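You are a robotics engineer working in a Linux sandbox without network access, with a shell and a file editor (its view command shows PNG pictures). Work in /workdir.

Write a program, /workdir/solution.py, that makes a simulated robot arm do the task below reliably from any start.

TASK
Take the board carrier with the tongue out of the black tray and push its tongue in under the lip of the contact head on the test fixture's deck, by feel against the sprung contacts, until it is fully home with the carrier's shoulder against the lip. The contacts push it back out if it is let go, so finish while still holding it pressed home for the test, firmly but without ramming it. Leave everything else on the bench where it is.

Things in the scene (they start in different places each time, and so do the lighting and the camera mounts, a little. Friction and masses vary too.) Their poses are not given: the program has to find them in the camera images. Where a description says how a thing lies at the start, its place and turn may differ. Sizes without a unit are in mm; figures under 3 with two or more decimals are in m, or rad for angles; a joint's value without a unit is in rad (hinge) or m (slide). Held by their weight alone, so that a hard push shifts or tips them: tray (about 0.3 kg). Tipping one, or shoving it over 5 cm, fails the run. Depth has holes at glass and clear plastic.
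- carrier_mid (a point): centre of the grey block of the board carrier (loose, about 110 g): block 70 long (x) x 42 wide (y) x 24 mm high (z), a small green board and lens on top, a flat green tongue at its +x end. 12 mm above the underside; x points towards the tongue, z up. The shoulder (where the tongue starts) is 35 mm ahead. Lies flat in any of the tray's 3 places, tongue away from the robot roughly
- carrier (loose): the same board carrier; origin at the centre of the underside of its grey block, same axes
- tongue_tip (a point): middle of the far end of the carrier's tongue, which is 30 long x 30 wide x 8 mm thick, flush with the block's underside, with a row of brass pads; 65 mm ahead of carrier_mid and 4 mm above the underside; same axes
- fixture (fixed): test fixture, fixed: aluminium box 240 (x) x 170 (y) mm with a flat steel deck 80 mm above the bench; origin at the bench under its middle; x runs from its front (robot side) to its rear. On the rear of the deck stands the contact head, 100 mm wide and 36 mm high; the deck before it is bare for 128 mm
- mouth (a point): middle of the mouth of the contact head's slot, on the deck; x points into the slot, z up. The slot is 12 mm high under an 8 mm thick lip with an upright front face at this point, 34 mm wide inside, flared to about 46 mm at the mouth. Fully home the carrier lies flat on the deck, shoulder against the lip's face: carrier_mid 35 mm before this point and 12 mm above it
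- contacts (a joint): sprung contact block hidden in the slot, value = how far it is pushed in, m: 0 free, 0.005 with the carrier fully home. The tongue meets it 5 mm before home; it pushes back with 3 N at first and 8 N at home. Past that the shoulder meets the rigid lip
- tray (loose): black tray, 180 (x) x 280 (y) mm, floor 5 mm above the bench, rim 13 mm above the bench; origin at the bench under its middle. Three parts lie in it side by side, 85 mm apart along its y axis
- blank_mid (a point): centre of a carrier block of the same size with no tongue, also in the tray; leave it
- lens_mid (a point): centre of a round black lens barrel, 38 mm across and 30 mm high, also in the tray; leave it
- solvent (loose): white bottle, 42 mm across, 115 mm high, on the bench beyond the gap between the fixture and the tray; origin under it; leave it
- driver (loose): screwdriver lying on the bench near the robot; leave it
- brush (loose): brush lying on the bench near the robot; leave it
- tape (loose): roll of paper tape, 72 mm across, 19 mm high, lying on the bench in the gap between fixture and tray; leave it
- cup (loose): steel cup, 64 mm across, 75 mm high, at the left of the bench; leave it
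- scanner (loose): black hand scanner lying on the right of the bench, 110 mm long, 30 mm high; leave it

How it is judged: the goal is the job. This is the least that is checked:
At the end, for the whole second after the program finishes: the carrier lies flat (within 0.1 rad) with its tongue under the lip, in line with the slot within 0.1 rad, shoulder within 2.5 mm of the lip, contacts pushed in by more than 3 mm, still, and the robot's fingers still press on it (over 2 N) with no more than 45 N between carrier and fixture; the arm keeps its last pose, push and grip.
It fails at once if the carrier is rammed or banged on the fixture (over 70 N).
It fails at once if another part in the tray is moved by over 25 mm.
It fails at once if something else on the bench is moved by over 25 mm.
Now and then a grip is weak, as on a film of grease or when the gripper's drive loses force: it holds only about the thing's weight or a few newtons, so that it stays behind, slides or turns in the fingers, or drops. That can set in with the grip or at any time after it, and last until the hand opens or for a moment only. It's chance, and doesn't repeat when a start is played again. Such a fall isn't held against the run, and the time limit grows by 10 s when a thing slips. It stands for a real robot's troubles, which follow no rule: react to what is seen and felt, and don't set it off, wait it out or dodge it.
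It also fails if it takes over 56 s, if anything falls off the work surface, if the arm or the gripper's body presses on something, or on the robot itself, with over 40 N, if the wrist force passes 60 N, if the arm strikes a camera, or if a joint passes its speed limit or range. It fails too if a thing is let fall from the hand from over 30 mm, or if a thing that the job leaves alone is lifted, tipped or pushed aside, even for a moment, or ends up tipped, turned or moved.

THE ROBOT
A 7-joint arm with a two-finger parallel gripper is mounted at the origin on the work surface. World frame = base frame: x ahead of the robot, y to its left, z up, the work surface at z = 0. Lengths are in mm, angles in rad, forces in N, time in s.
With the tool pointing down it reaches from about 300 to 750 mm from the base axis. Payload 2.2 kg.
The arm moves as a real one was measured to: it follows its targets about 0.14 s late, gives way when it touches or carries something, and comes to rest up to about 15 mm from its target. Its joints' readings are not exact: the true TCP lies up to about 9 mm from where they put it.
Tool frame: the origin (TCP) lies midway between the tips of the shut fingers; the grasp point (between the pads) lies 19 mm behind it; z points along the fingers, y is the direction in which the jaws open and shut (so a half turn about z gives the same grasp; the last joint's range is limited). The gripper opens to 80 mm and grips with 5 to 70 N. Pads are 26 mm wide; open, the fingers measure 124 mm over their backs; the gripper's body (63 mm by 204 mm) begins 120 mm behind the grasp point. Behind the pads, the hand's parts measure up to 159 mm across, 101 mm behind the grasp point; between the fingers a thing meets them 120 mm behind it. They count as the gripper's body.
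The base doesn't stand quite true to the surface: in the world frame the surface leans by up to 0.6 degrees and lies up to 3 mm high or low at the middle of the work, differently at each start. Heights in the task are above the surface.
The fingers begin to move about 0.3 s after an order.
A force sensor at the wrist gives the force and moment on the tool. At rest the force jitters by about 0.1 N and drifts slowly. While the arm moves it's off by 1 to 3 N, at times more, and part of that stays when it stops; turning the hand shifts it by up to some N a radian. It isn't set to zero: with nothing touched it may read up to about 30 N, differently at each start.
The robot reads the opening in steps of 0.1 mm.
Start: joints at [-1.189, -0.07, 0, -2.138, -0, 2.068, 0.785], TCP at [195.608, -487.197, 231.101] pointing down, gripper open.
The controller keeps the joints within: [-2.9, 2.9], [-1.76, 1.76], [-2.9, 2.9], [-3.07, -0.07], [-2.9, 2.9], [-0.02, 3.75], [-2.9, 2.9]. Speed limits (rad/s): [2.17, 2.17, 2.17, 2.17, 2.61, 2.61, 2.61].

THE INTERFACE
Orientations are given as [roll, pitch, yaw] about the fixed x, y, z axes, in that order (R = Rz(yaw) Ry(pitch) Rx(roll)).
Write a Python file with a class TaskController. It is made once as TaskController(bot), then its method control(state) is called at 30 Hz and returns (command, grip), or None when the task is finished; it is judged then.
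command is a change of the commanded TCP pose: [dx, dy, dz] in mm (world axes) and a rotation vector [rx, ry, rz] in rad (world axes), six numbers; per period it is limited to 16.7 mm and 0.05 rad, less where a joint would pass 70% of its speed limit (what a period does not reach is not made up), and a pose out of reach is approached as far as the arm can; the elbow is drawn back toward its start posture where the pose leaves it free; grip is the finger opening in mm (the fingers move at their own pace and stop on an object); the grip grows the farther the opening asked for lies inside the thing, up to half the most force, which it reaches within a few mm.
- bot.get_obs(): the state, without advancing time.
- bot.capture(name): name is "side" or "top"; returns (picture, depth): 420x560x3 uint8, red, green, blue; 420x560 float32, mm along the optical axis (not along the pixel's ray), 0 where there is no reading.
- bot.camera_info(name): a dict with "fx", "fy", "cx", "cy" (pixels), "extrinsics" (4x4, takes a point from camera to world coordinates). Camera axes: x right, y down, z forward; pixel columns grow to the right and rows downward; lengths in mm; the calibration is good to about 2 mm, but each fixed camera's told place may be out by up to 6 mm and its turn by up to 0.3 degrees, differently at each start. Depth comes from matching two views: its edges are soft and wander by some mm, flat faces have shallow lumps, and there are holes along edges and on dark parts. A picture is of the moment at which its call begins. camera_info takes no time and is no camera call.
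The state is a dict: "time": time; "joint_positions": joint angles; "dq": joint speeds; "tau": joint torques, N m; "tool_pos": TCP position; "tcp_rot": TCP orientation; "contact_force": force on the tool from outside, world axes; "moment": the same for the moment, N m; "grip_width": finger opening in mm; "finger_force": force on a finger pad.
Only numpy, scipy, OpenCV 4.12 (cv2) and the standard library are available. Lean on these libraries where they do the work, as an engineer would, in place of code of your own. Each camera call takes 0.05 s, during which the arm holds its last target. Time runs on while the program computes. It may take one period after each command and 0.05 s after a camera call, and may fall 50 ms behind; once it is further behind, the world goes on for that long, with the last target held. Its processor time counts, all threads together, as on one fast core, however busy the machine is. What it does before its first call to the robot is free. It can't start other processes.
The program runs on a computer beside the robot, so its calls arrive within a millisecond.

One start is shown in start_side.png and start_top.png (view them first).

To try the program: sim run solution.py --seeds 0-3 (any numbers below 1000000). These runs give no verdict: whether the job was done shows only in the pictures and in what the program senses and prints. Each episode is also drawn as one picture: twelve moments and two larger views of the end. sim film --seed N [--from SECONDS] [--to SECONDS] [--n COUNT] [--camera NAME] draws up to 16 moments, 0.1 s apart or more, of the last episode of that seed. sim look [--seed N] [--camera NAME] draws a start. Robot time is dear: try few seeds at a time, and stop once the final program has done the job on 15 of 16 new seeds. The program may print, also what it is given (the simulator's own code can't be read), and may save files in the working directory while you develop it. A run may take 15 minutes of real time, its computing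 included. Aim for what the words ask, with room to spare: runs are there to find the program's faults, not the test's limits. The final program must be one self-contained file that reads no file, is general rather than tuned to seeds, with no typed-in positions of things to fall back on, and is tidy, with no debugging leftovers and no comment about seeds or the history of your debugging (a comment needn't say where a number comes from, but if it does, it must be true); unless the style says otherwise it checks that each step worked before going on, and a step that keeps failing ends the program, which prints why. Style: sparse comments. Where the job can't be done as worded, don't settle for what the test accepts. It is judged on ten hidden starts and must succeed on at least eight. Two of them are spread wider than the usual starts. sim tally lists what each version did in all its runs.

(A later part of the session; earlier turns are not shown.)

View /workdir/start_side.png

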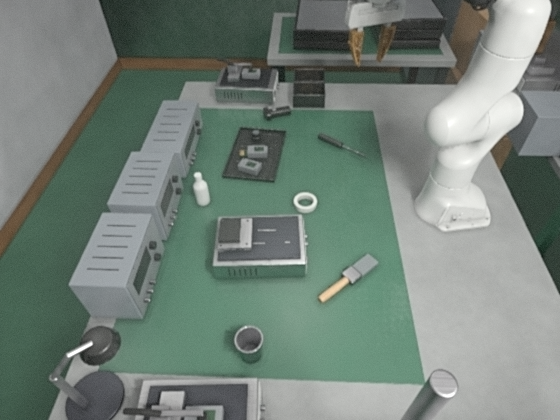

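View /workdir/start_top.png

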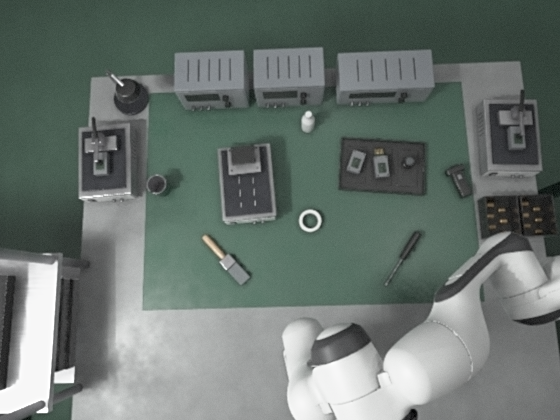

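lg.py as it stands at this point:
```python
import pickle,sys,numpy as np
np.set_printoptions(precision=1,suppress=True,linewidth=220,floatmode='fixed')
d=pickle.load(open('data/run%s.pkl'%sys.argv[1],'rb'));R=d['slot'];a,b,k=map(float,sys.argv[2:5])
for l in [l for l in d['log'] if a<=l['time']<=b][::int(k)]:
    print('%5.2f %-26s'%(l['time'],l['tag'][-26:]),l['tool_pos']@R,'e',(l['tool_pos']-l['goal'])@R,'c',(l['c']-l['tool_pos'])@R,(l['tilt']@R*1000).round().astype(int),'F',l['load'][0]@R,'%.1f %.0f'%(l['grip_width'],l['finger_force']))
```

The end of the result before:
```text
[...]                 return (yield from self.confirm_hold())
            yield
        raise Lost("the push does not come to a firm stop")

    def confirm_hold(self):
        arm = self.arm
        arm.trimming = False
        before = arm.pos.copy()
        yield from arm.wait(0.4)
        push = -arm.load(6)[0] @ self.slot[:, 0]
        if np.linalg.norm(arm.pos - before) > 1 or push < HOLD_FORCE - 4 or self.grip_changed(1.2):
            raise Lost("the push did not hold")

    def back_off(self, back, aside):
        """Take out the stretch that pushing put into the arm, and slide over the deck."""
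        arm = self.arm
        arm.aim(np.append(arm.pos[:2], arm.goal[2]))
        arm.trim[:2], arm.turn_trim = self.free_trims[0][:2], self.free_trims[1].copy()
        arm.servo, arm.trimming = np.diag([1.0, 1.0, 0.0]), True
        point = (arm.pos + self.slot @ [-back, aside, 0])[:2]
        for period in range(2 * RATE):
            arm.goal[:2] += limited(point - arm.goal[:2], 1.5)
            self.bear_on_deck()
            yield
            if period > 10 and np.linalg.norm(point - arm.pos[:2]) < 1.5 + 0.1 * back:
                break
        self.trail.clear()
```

```bash
cd /workdir; sim film --seed 110 --from 8.5 --to 13 --n 16; python3 lg.py 19019 20.5 30 4 | cut -c1-200; python3 lg.py 19625 14 20 4
```

```text
picture: /workdir/pics/part_3_110.png
20.51 _deck.feel_deck.touch_down [ 520.7 -152.8   96.3] e [ 3.1 -1.0  5.2] c [ 0.4  0.3 -3.3] [0 1 0] F [-0.6  0.2  0.5] 39.9 35
20.64 _deck.feel_deck.touch_down [ 520.2 -152.6   93.3] e [ 2.6 -0.8  5.1] c [-0.2  0.4 -3.2] [0 0 0] F [-0.0  0.0  0.4] 39.9 35
20.77 .feel_deck.touch_down.wait [ 519.6 -152.2   91.0] e [ 2.0 -0.4  4.3] c [-0.5  0.3 -2.4] [ 1 -1  0] F [-0.5  0.7  2.9] 39.9 35
20.91 .feel_deck.touch_down.wait [ 519.9 -152.3   91.0] e [ 2.3 -0.5  4.3] c [-1.8  0.5 -2.4] [ 1 -2  0] F [-1.7  0.8  5.2] 39.9 35
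21.04 t.set_down.open_jaws.until [ 520.0 -152.3   90.9] e [ 2.4 -0.5  4.2] c [-2.7  0.7 -2.4] [ 2 -2 -1] F [-2.3  0.7  7.3] 39.9 35
21.18 t.set_down.open_jaws.until [ 520.0 -152.3   90.9] e [ 2.4 -0.5  4.3] c [-3.7  0.9 -2.4] [ 3 -3 -1] F [-2.0  0.5  7.3] 39.9 35
21.31 t.set_down.open_jaws.until [ 520.1 -152.1   90.8] e [ 2.5 -0.3  4.1] c [-4.8  0.9 -2.3] [ 3 -3 -1] F [0.3 0.0 1.7] 43.4 0
21.44 seat.set_down.rise.wait    [ 518.2 -150.8   88.6] e [ 0.6  1.0 -4.3] c [-3.4 -0.6  7.7] [ 5 -1  0] F [-0.6  0.1  0.9] 54.1 0
21.57 seat.set_down.rise.wait    [ 518.3 -149.9   88.7] e [ 0.7  1.9 -4.3] c [-3.7 -2.2  9.5] [ 6 -2  1] F [-0.6  0.2  0.9] 55.9 0
21.71 seat.set_down.rise.until   [ 518.7 -150.1   89.6] e [ 1.1  1.7 -3.3] c [-4.5 -2.7 10.1] [ 6 -4  1] F [-0.5  0.1  0.9] 56.0 0
21.84 seat.set_down.rise.until   [ 519.0 -150.6   90.7] e [ 1.4  1.2 -2.3] c [-5.3 -2.7 10.1] [ 6 -6  0] F [-0.5  0.2  0.8] 56.0 0
21.98 _deck.feel_deck.touch_down [ 519.4 -150.9   91.7] e [1.8 0.9 0.3] c [-6.4 -2.9  7.9] [ 6 -8 -1] F [ 0.3 -0.3  0.1] 56.0 0
22.11 _deck.feel_deck.touch_down [ 519.3 -150.9   92.0] e [1.7 0.9 3.5] c [-7.0 -3.3  4.7] [ 6 -8  0] F [-0.1 -0.3 -0.1] 56.0 0
22.24 _deck.feel_deck.touch_down [ 519.0 -151.1   91.9] e [1.4 0.7 6.3] c [-7.3 -3.3  1.9] [ 4 -6  3] F [ 0.1 -0.3 -0.0] 56.0 0
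22.38 _deck.feel_deck.touch_down [ 518.3 -151.4   91.5] e [0.7 0.5 8.8] c [-7.0 -3.3 -0.6] [ 3 -5  5] F [ 0.3 -0.1  0.2] 56.0 0
22.51 _deck.feel_deck.touch_down [ 516.6 -151.3   90.2] e [-1.0  0.6 10.5] c [-5.2 -3.6 -2.3] [ 3 -1  7] F [ 0.3 -0.3  0.2] 56.0 0
22.64 _deck.feel_deck.touch_down [ 514.8 -150.9   88.8] e [-2.8  0.9 12.0] c [-2.5 -4.2 -3.9] [3 2 8] F [ 0.1 -0.1  0.4] 56.0 0
22.77 _deck.feel_deck.touch_down [ 514.3 -150.9   88.0] e [-3.3  1.0 14.1] c [-0.7 -4.7 -6.0] [3 3 8] F [-0.0  0.3  2.5] 56.0 1
22.91 _deck.feel_deck.touch_down [ 514.5 -150.9   87.8] e [-3.1  0.9 16.9] c [ 0.4 -5.0 -8.7] [2 3 6] F [-1.1  0.4  3.9] 56.0 2
23.04 .feel_deck.touch_down.wait [ 514.6 -150.9   87.7] e [-3.0  0.9 16.7] c [ 1.4 -5.4 -8.6] [1 3 3] F [-1.6  0.5  4.5] 56.0 2
23.18 at.set_down.grip.rise.wait [ 514.8 -150.9   87.7] e [-2.8  0.9 -4.0] c [ 2.4 -5.7  7.8] [1 2 1] F [-1.5  0.6  4.8] 56.0 2
23.31 at.set_down.grip.rise.wait [ 516.3 -151.4   88.8] e [-1.3  0.4 -2.8] c [ 1.8 -5.5  8.0] [0 0 1] F [ 0.3 -0.1  0.2] 56.0 0
23.44 seat.set_down.grip.until   [ 518.0 -151.9   90.2] e [ 0.4 -0.1 -1.5] c [ 0.2 -5.0  7.3] [-1 -3  1] F [-0.1 -0.2  0.3] 56.0 0
23.57 seat.set_down.grip.until   [ 519.0 -152.3   91.0] e [ 1.4 -0.5 -0.7] c [-0.8 -4.7  6.5] [-1 -5  1] F [ 0.2 -0.1  0.4] 56.0 0
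23.71 seat.set_down.grip.until   [ 519.1 -152.3   91.2] e [ 1.5 -0.5 -0.5] c [-0.9 -4.6  6.2] [-1 -5  1] F [-0.0 -0.0  0.1] 56.0 0
23.84 seat.set_down.grip.until   [ 518.9 -152.2   91.4] e [ 1.3 -0.4 -0.2] c [-0.7 -4.7  6.0] [-1 -3  0] F [-0.0 -0.1  0.4] 49.8 0
23.98 seat.set_down.grip.wait    [ 518.7 -152.2   91.7] e [ 1.1 -0.4 -0.0] c [-0.5 -4.8  5.8] [ 0 -2  0] F [ 0.2  0.0 -0.5] 39.9 35
24.11 _deck.feel_deck.touch_down [ 518.5 -152.1   91.7] e [-0.0  0.0  1.5] c [-0.4 -4.8  4.3] [ 0 -1  0] F [-0.4  0.0  0.7] 39.5 35
24.24 _deck.feel_deck.touch_down [ 518.5 -152.1   91.7] e [-0.1  0.0  4.4] c [-0.3 -4.8  1.4] [ 0 -1  0] F [-0.2  0.0  0.6] 41.6 4
24.38 _deck.feel_deck.touch_down [ 518.5 -152.1   91.7] e [-0.1  0.0  7.3] c [-0.3 -4.9 -1.5] [ 0 -1  0] F [-0.2  0.1  0.6] 41.6 4
24.51 _deck.feel_deck.touch_down [ 518.3 -152.1   91.3] e [-0.2  0.1  9.9] c [-0.1 -4.9 -4.1] [0 0 0] F [ 0.3 -0.2  1.3] 41.6 4
24.64 _deck.feel_deck.touch_down [ 517.6 -152.1   89.7] e [-1.0  0.1 11.2] c [ 0.9 -4.9 -5.4] [1 2 0] F [ 0.1 -0.1  1.2] 41.6 4
24.77 _deck.feel_deck.touch_down [ 516.7 -152.1   87.3] e [-1.8  0.1 11.7] c [ 2.4 -5.0 -5.9] [1 6 0] F [0.0 0.2 3.7] 41.7 5
24.91 .feel_deck.touch_down.wait [ 517.6 -152.1   87.2] e [-0.9  0.0 11.6] c [ 2.0 -5.0 -5.8] [1 3 0] F [-0.4  0.1  3.9] 41.8 4
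25.04 t.set_down.open_jaws.until [ 518.1 -152.1   87.3] e [-0.5  0.0 11.7] c [ 1.8 -5.0 -5.9] [0 2 0] F [-0.3  0.1  3.8] 41.8 4
25.18 t.set_down.open_jaws.until [ 518.3 -152.1   87.3] e [-0.2  0.0 11.7] c [ 1.7 -5.0 -5.9] [0 1 0] F [-0.4  0.0  3.6] 41.8 4
25.31 t.set_down.open_jaws.until [ 518.5 -152.1   87.3] e [-0.0  0.0 11.7] c [ 1.5 -5.0 -5.9] [0 1 0] F [-0.5  0.1  3.7] 41.8 4
25.44 t.set_down.open_jaws.until [ 519.0 -150.5   87.2] e [ 0.5  1.6 11.7] c [ 0.9 -6.8 -5.9] [1 0 1] F [-0.8  2.5  3.6] 51.0 2
25.57 seat.set_down.rise.wait    [ 519.6 -148.2   87.3] e [ 1.1  3.9 -2.0] c [ -0.0 -10.5   5.8] [2 1 1] F [-1.9  2.2  3.7] 55.7 2
25.71 seat.set_down.rise.until   [ 519.7 -148.9   87.7] e [ 1.2  3.3 -1.5] c [ -0.6 -11.3   6.0] [2 1 0] F [-0.7  1.9  2.6] 56.0 1
25.84 _deck.feel_deck.touch_down [ 519.7 -151.1   88.2] e [1.2 1.0 1.9] c [-1.1 -9.8  2.6] [ 1  0 -3] F [ 1.8 -1.3 -1.9] 56.0 0
25.98 _deck.feel_deck.touch_down [ 518.9 -154.0   88.2] e [ 0.4 -1.9  4.8] c [-0.5 -6.6 -0.3] [-1  0 -7] F [ 1.2 -2.0 -1.9] 56.0 0
26.11 _deck.feel_deck.touch_down [ 518.6 -155.1   88.2] e [ 0.0 -2.9  7.7] c [-0.2 -4.4 -3.2] [-1  1 -8] F [ 1.2 -2.1 -1.9] 56.0 0
26.24 _deck.feel_deck.touch_down [ 518.6 -154.8   87.8] e [ 0.0 -2.7 10.3] c [-0.2 -3.6 -5.8] [-2  1 -6] F [ 1.2 -2.5 -1.1] 56.0 1
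26.38 _deck.feel_deck.touch_down [ 518.8 -154.8   87.2] e [ 0.2 -2.6 12.6] c [-0.5 -2.6 -8.1] [-3  1 -5] F [ 0.5 -2.4  1.0] 56.0 2
26.51 _deck.feel_deck.touch_down [ 518.9 -154.7   87.0] e [ 0.3 -2.6 15.4] c [ -0.7  -1.6 -10.9] [-3  1 -4] F [-0.3 -2.9  2.3] 56.0 2
26.64 .feel_deck.touch_down.wait [ 519.0 -154.6   86.6] e [ 0.4 -2.5 17.2] c [ -1.0  -0.7 -12.7] [-3  0 -3] F [-1.1 -2.8  4.4] 56.0 3
26.77 .feel_deck.touch_down.wait [ 519.0 -154.6   86.4] e [ 0.5 -2.5 17.0] c [ -1.2   0.3 -12.5] [-3  0 -3] F [-1.5 -3.0  5.4] 56.0 4
26.91 at.set_down.grip.rise.wait [ 519.1 -154.5   86.6] e [ 0.6 -2.4 -3.9] c [-1.5  1.2  8.1] [-3 -1 -3] F [-1.8 -3.2  4.0] 56.0 3
27.04 t.set_down.grip.rise.until [ 519.4 -153.8   88.3] e [ 0.9 -1.6 -2.1] c [-2.1  1.3  7.3] [-3 -2 -2] F [ 1.1 -2.9 -1.7] 56.0 0
27.18 t.set_down.grip.rise.until [ 520.3 -150.9   88.4] e [ 1.7  1.2 -2.0] c [-3.5 -1.6  8.1] [-2 -2  3] F [ 1.3 -2.3 -2.7] 56.0 0
27.31 t.set_down.grip.rise.until [ 520.3 -149.8   88.3] e [ 1.8  2.3 -2.1] c [-4.3 -3.6  9.0] [-2 -2  5] F [ 1.2 -2.1 -2.7] 56.0 0
27.44 t.set_down.grip.rise.until [ 519.9 -150.2   88.3] e [ 1.4  1.9 -2.1] c [-4.5 -4.1  9.9] [-2 -1  4] F [ 1.3 -1.8 -2.3] 56.0 0
27.57 t.set_down.grip.rise.until [ 519.2 -151.1   88.6] e [ 0.7  1.0 -1.8] c [-4.2 -3.7 10.4] [-1  0  2] F [ 1.4 -1.8 -2.6] 56.0 0
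27.71 seat.set_down.grip.until   [ 518.6 -152.1   89.3] e [ 0.1  0.0 -1.2] c [-3.7 -2.8 10.1] [-1  1  0] F [ 1.2 -2.0 -2.6] 56.0 0
27.84 seat.set_down.grip.until   [ 518.4 -152.6   90.0] e [-0.1 -0.5 -0.5] c [-3.5 -2.3  9.4] [-1  1 -1] F [ 1.2 -1.9 -2.4] 56.0 0
27.98 seat.set_down.grip.until   [ 518.5 -152.7   90.3] e [-0.0 -0.6 -0.2] c [-3.6 -2.2  9.1] [-1  0 -1] F [ 1.2 -2.0 -2.4] 56.0 0
28.11 seat.set_down.grip.until   [ 518.5 -152.8   90.3] e [-0.1 -0.6 -0.2] c [-3.5 -2.2  9.1] [-1  0 -1] F [ 1.4 -2.0 -2.3] 46.8 0
28.24 seat.set_down.grip.wait    [ 518.4 -152.8   90.3] e [-0.1 -0.6 -0.2] c [-3.5 -2.2  9.1] [-1  0 -1] F [ 1.2 -1.7 -2.4] 39.6 35
28.38 _deck.feel_deck.touch_down [ 518.4 -152.8   90.3] e [-0.0 -0.0  2.2] c [-3.5 -2.2  6.9] [-1  0 -1] F [-0.0  0.1 -0.1] 39.6 35
28.51 _deck.feel_deck.touch_down [ 518.4 -152.8   90.3] e [-0.0 -0.0  5.1] c [-3.5 -2.2  3.9] [-1  0 -1] F [ 0.0  0.1 -0.0] 39.6 35
28.64 _deck.feel_deck.touch_down [ 518.4 -152.8   90.3] e [ 0.0 -0.0  8.1] c [-3.5 -2.2  1.0] [-1  0 -1] F [ 0.0  0.1 -0.1] 39.6 35
28.77 _deck.feel_deck.touch_down [ 518.4 -152.8   90.2] e [-0.0 -0.0 11.0] c [-3.5 -2.2 -1.9] [-1  0 -1] F [0.1 0.1 0.4] 39.6 35
28.91 _deck.feel_deck.touch_down [ 518.4 -152.8   90.2] e [-0.1  0.0 13.9] c [-3.4 -2.2 -4.8] [-1  0 -2] F [ 0.3 -0.0  1.1] 39.6 35
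29.04 _deck.feel_deck.touch_down [ 518.4 -152.8   90.2] e [-0.1  0.0 16.8] c [-3.4 -2.2 -7.7] [-1  1 -2] F [ 0.3 -0.0  2.5] 39.6 35
29.18 .feel_deck.touch_down.wait [ 518.4 -152.8   90.1] e [-0.1  0.0 18.2] c [-3.3 -2.2 -9.1] [-1  0 -2] F [-0.5  0.2  4.7] 39.6 35
29.31 .feel_deck.touch_down.wait [ 518.4 -152.8   90.1] e [-0.1  0.0 18.2] c [-3.3 -2.2 -9.1] [-1  0 -2] F [-0.7  0.4  5.0] 39.6 35
29.44 seat.find_face.find_face   [ 518.4 -152.7   90.1] e [-3.0  0.0 17.4] c [-0.4 -2.3 -8.3] [-1  0 -2] F [-0.9  0.2  5.0] 39.6 35
29.57 seat.find_face.find_face   [ 518.4 -152.7   90.1] e [-5.9  0.1 16.6] c [ 2.6 -2.3 -7.5] [ 0  0 -2] F [-1.0 -0.2  5.0] 39.6 35
29.71 seat.find_face.find_face   [ 518.4 -152.7   90.1] e [-8.9  0.1 15.8] c [ 5.5 -2.3 -6.7] [ 0  0 -2] F [-1.1 -0.5  5.0] 39.6 35
29.84 seat.find_face.find_face   [ 518.5 -152.7   90.1] e [-11.6   0.1  15.3] c [ 8.3 -2.4 -6.2] [ 0  0 -1] F [-1.2 -0.9  3.8] 39.6 35
29.98 seat.find_face.find_face   [ 520.0 -152.3   90.2] e [-13.1   0.4  14.9] c [ 9.8 -2.8 -5.9] [-1 -1  0] F [-1.9 -0.7  3.5] 39.6 35
14.03 _deck.feel_deck.touch_down [487.0 266.9  94.9] e [ 0.3 -0.0  4.9] c [ 1.1 -0.4 -2.9] [-1  0 -1] F [-0.1 -0.3  0.2] 39.9 35
14.16 _deck.feel_deck.touch_down [487.0 266.8  92.0] e [ 0.3 -0.1  5.0] c [ 1.0 -0.3 -2.9] [-1 -1 -1] F [-0.5 -0.2  0.9] 39.9 35
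14.29 _deck.feel_deck.touch_down [487.6 267.0  91.8] e [0.9 0.1 7.7] c [ 0.1 -0.5 -5.6] [-1 -3 -1] F [-0.8 -0.8  3.3] 39.9 35
14.43 .feel_deck.touch_down.wait [487.9 267.2  91.8] e [1.2 0.3 8.4] c [-0.6 -0.8 -6.3] [-1 -5  0] F [-1.0 -0.8  4.8] 39.9 35
14.56 t.set_down.open_jaws.until [488.0 267.2  91.8] e [1.3 0.3 8.4] c [-1.2 -0.9 -6.3] [-1 -5  0] F [-1.1 -0.8  5.5] 39.9 35
14.69 t.set_down.open_jaws.until [488.0 267.2  91.7] e [1.3 0.3 8.4] c [-1.7 -1.0 -6.3] [-2 -5  0] F [-1.2 -0.9  6.3] 39.9 35
14.82 t.set_down.open_jaws.until [488.0 267.1  91.7] e [1.3 0.2 8.3] c [-2.2 -1.1 -6.3] [-2 -5  0] F [-1.5 -0.7  7.2] 39.9 35
14.96 t.set_down.open_jaws.until [487.8 266.7  91.1] e [ 1.1 -0.2  7.7] c [-2.5 -0.6 -5.7] [-3 -5  0] F [-0.1  0.1  1.1] 46.2 0
15.09 seat.set_down.rise.wait    [486.5 265.1  88.1] e [-0.3 -1.8 -5.6] c [-1.2  1.5  9.7] [-6  0 -1] F [0.2 0.4 0.4] 55.0 0
15.22 seat.set_down.rise.wait    [487.0 265.0  88.5] e [ 0.3 -1.9 -5.2] c [-1.7  2.3 11.5] [-6 -1 -1] F [-0.2 -0.1  1.1] 56.0 0
15.36 seat.set_down.rise.until   [487.7 265.6  89.9] e [ 1.0 -1.3 -3.9] c [-2.8  2.3 12.0] [-5 -4 -1] F [-0.0 -0.2  1.0] 56.0 0
15.49 seat.set_down.rise.until   [488.4 266.3  91.5] e [ 1.7 -0.6 -2.2] c [-4.1  2.0 11.4] [-4 -7  0] F [ 0.2 -0.1  1.1] 56.0 0
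15.62 _deck.feel_deck.touch_down [488.5 266.4  92.9] e [ 1.8 -0.5  1.3] c [-4.9  2.1  8.1] [-4 -8  0] F [ 0.0 -0.0 -0.2] 56.0 0
15.76 _deck.feel_deck.touch_down [488.2 266.4  93.1] e [ 1.5 -0.5  4.4] c [-5.3  2.3  5.0] [-4 -7 -1] F [-0.3  0.1  0.0] 56.0 0
15.89 _deck.feel_deck.touch_down [487.9 266.6  93.0] e [ 1.2 -0.3  7.3] c [-5.4  2.2  2.1] [-2 -5 -3] F [-0.3  0.1 -0.2] 56.0 0
16.02 _deck.feel_deck.touch_down [487.7 266.9  93.0] e [ 0.9  0.0 10.2] c [-5.6  2.0 -0.8] [-1 -5 -5] F [-0.3  0.3 -0.2] 56.0 0
16.16 _deck.feel_deck.touch_down [487.3 267.0  92.7] e [ 0.5  0.1 12.9] c [-5.5  1.8 -3.5] [-1 -4 -6] F [-0.5 -0.0  0.2] 56.0 0
16.29 _deck.feel_deck.touch_down [486.2 266.7  91.1] e [-0.5 -0.2 14.2] c [-4.4  2.2 -4.8] [-2  0 -7] F [ 0.0 -0.1  0.5] 56.0 0
16.43 _deck.feel_deck.touch_down [484.9 266.1  88.4] e [-1.8 -0.8 14.5] c [-2.6  2.9 -5.1] [-4  4 -6] F [-0.1  0.4 -0.5] 56.0 0
16.56 _deck.feel_deck.touch_down [484.5 265.9  85.8] e [-2.2 -1.0 14.7] c [-1.2  3.6 -5.3] [-4  7 -4] F [-1.6 -0.6  5.2] 56.0 3
16.69 .feel_deck.touch_down.wait [484.6 265.9  85.7] e [-2.1 -1.0 14.7] c [-0.5  3.9 -5.3] [-3  7 -1] F [-2.4 -0.9  5.5] 56.0 3
16.82 at.set_down.grip.rise.wait [484.7 266.0  85.8] e [-2.0 -0.9 -4.0] c [0.2 4.3 7.8] [-3  7  0] F [-2.7 -1.0  5.2] 56.0 3
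16.96 at.set_down.grip.rise.wait [485.3 266.2  86.6] e [-1.5 -0.7 -3.2] c [0.3 4.4 8.3] [-2  5  0] F [-0.7  0.2  0.4] 56.0 0
17.09 t.set_down.grip.rise.until [485.9 266.4  86.9] e [-0.8 -0.5 -2.8] c [0.1 4.4 9.2] [-2  3  0] F [-0.5  0.4 -0.4] 56.0 0
17.23 t.set_down.grip.rise.until [486.6 266.7  87.4] e [-0.1 -0.2 -2.3] c [-0.4  4.2  9.7] [-1  2  0] F [-0.2  0.0 -0.3] 56.0 0
17.36 t.set_down.grip.rise.until [487.2 267.0  88.0] e [ 0.5  0.1 -1.8] c [-1.1  3.9  9.9] [-1  1  0] F [-0.2  0.0 -0.3] 56.0 0
17.49 seat.set_down.grip.until   [487.5 267.3  88.6] e [ 0.8  0.4 -1.2] c [-1.5  3.6  9.5] [0 0 0] F [-0.2  0.0 -0.2] 56.0 0
17.62 seat.set_down.grip.until   [487.7 267.4  89.1] e [ 1.0  0.5 -0.6] c [-1.7  3.5  9.0] [ 0 -1  0] F [-0.3  0.2 -0.2] 56.0 0
17.76 seat.set_down.grip.until   [487.7 267.4  89.2] e [ 1.0  0.5 -0.5] c [-1.7  3.5  8.9] [ 1 -1  0] F [-0.2  0.2 -0.2] 54.8 0
17.89 seat.set_down.grip.until   [487.7 267.4  89.2] e [ 1.0  0.5 -0.5] c [-1.7  3.5  8.9] [ 1 -1  0] F [-0.2  0.3  0.1] 43.5 0
18.02 seat.set_down.grip.wait    [487.7 267.4  89.2] e [ 1.0  0.5 -0.5] c [-1.8  3.5  8.8] [ 1 -1  0] F [-0.4  0.2 -0.0] 40.0 35
18.16 _deck.feel_deck.touch_down [487.7 267.4  89.2] e [-0.0  0.0  2.9] c [-1.7  3.5  5.9] [ 1 -1  0] F [ 0.2  0.1 -0.1] 39.5 35
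18.29 _deck.feel_deck.touch_down [487.7 267.4  89.2] e [-0.0  0.0  5.9] c [-1.7  3.5  3.0] [ 1 -1  0] F [0.1 0.1 0.1] 39.5 35
18.43 _deck.feel_deck.touch_down [487.7 267.4  89.2] e [-0.0  0.0  8.8] c [-1.7  3.5  0.1] [ 1 -1  0] F [0.1 0.0 0.2] 39.5 35
18.56 _deck.feel_deck.touch_down [487.7 267.4  89.2] e [-0.0  0.0 11.7] c [-1.7  3.5 -2.9] [ 1 -1  0] F [-0.0 -0.1  0.3] 39.5 35
18.69 _deck.feel_deck.touch_down [487.7 267.4  89.2] e [-0.0  0.0 14.6] c [-1.7  3.5 -5.7] [ 1 -1  0] F [-0.6 -0.4  1.9] 39.5 35
18.82 _deck.feel_deck.touch_down [487.7 267.4  89.1] e [ 0.0  0.0 17.5] c [-1.7  3.5 -8.6] [ 1 -1  0] F [-1.0 -0.5  3.6] 39.5 35
18.96 .feel_deck.touch_down.wait [488.0 267.6  88.7] e [ 0.2  0.2 17.8] c [-2.0  3.3 -9.0] [ 1 -2  0] F [-0.7 -0.5  4.1] 39.5 35
19.09 t.set_down.open_jaws.until [488.1 267.6  88.2] e [ 0.4  0.2 17.3] c [-2.3  3.2 -8.4] [ 1 -3  1] F [-0.6 -0.5  4.0] 39.6 35
19.23 t.set_down.open_jaws.until [488.2 267.6  88.0] e [ 0.4  0.2 17.1] c [-2.5  3.1 -8.2] [ 1 -3  1] F [-0.7 -0.4  4.1] 39.6 35
19.36 t.set_down.open_jaws.until [488.2 267.6  88.0] e [ 0.4  0.2 17.1] c [-2.7  3.0 -8.3] [ 1 -3  1] F [-0.7 -0.5  4.1] 39.6 35
19.49 t.set_down.open_jaws.until [487.9 267.5  87.2] e [ 0.1  0.1 16.3] c [-2.5  3.1 -7.5] [ 1 -2  0] F [0.2 0.1 0.4] 45.9 0
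19.62 seat.set_down.rise.wait    [487.7 266.8  84.9] e [-0.1 -0.6 -5.3] c [-2.3  3.9  9.3] [ 0  1 -1] F [-1.1 -1.0  6.2] 54.9 3
19.76 seat.set_down.rise.wait    [488.5 267.1  86.7] e [ 0.8 -0.3 -3.5] c [-3.3  3.8  9.3] [ 1 -1 -1] F [ 0.1 -0.2 -0.1] 56.0 0
19.89 seat.set_down.rise.until   [488.7 267.9  87.1] e [ 1.0  0.5 -3.1] c [-3.9  2.9 10.1] [ 1 -2  0] F [ 0.1 -0.5 -0.2] 56.0 0
```

View /workdir/pics/part_3_110.png

```bash
cd /workdir; sim film --seed 110 --from 12.2 --to 12.93 --n 4; ls -t pics | head
```

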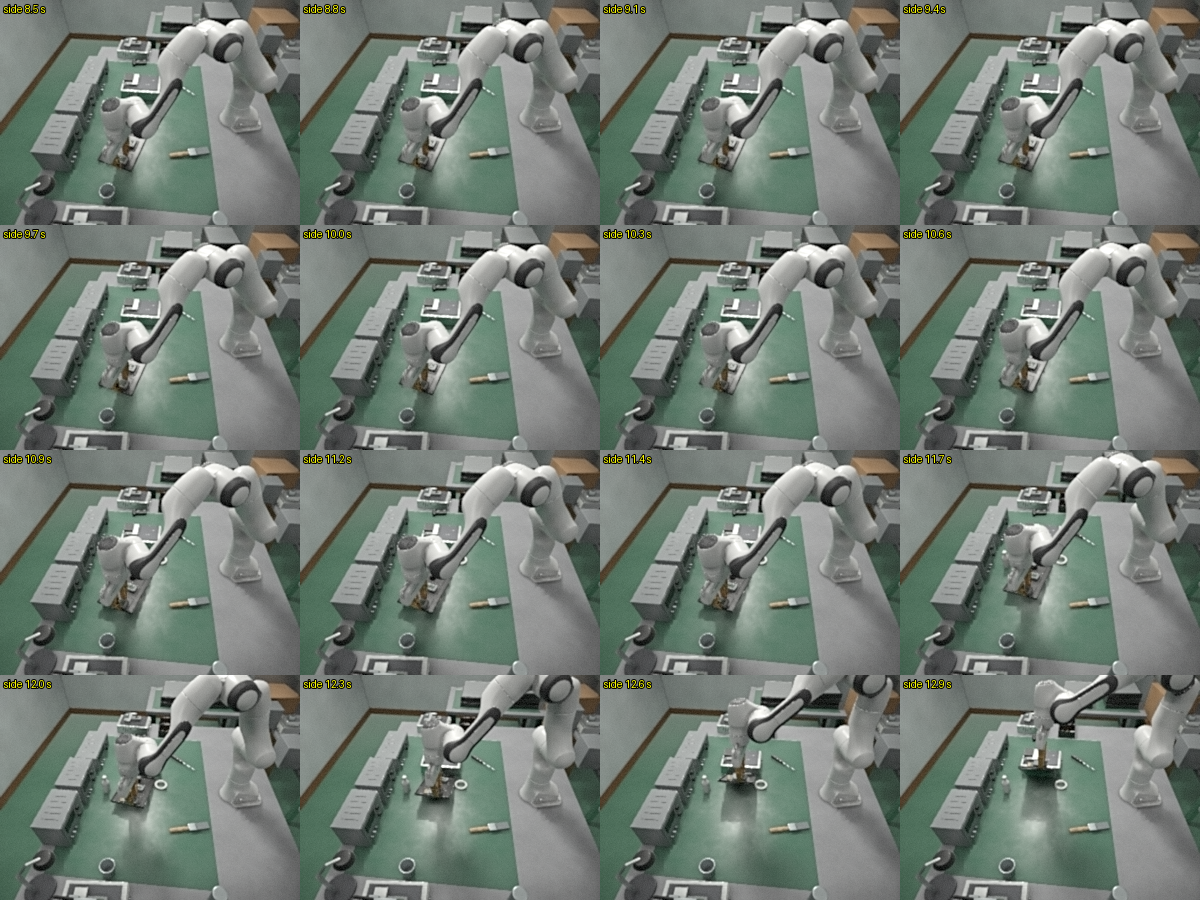

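```text
picture: /workdir/pics/part_4_110.png
part_4_110.png
part_3_110.png
film_77_115.png
film_77_114.png
film_77_113.png
film_77_112.png
film_77_111.png
film_77_110.png
film_71_109.png
film_71_108.png
```

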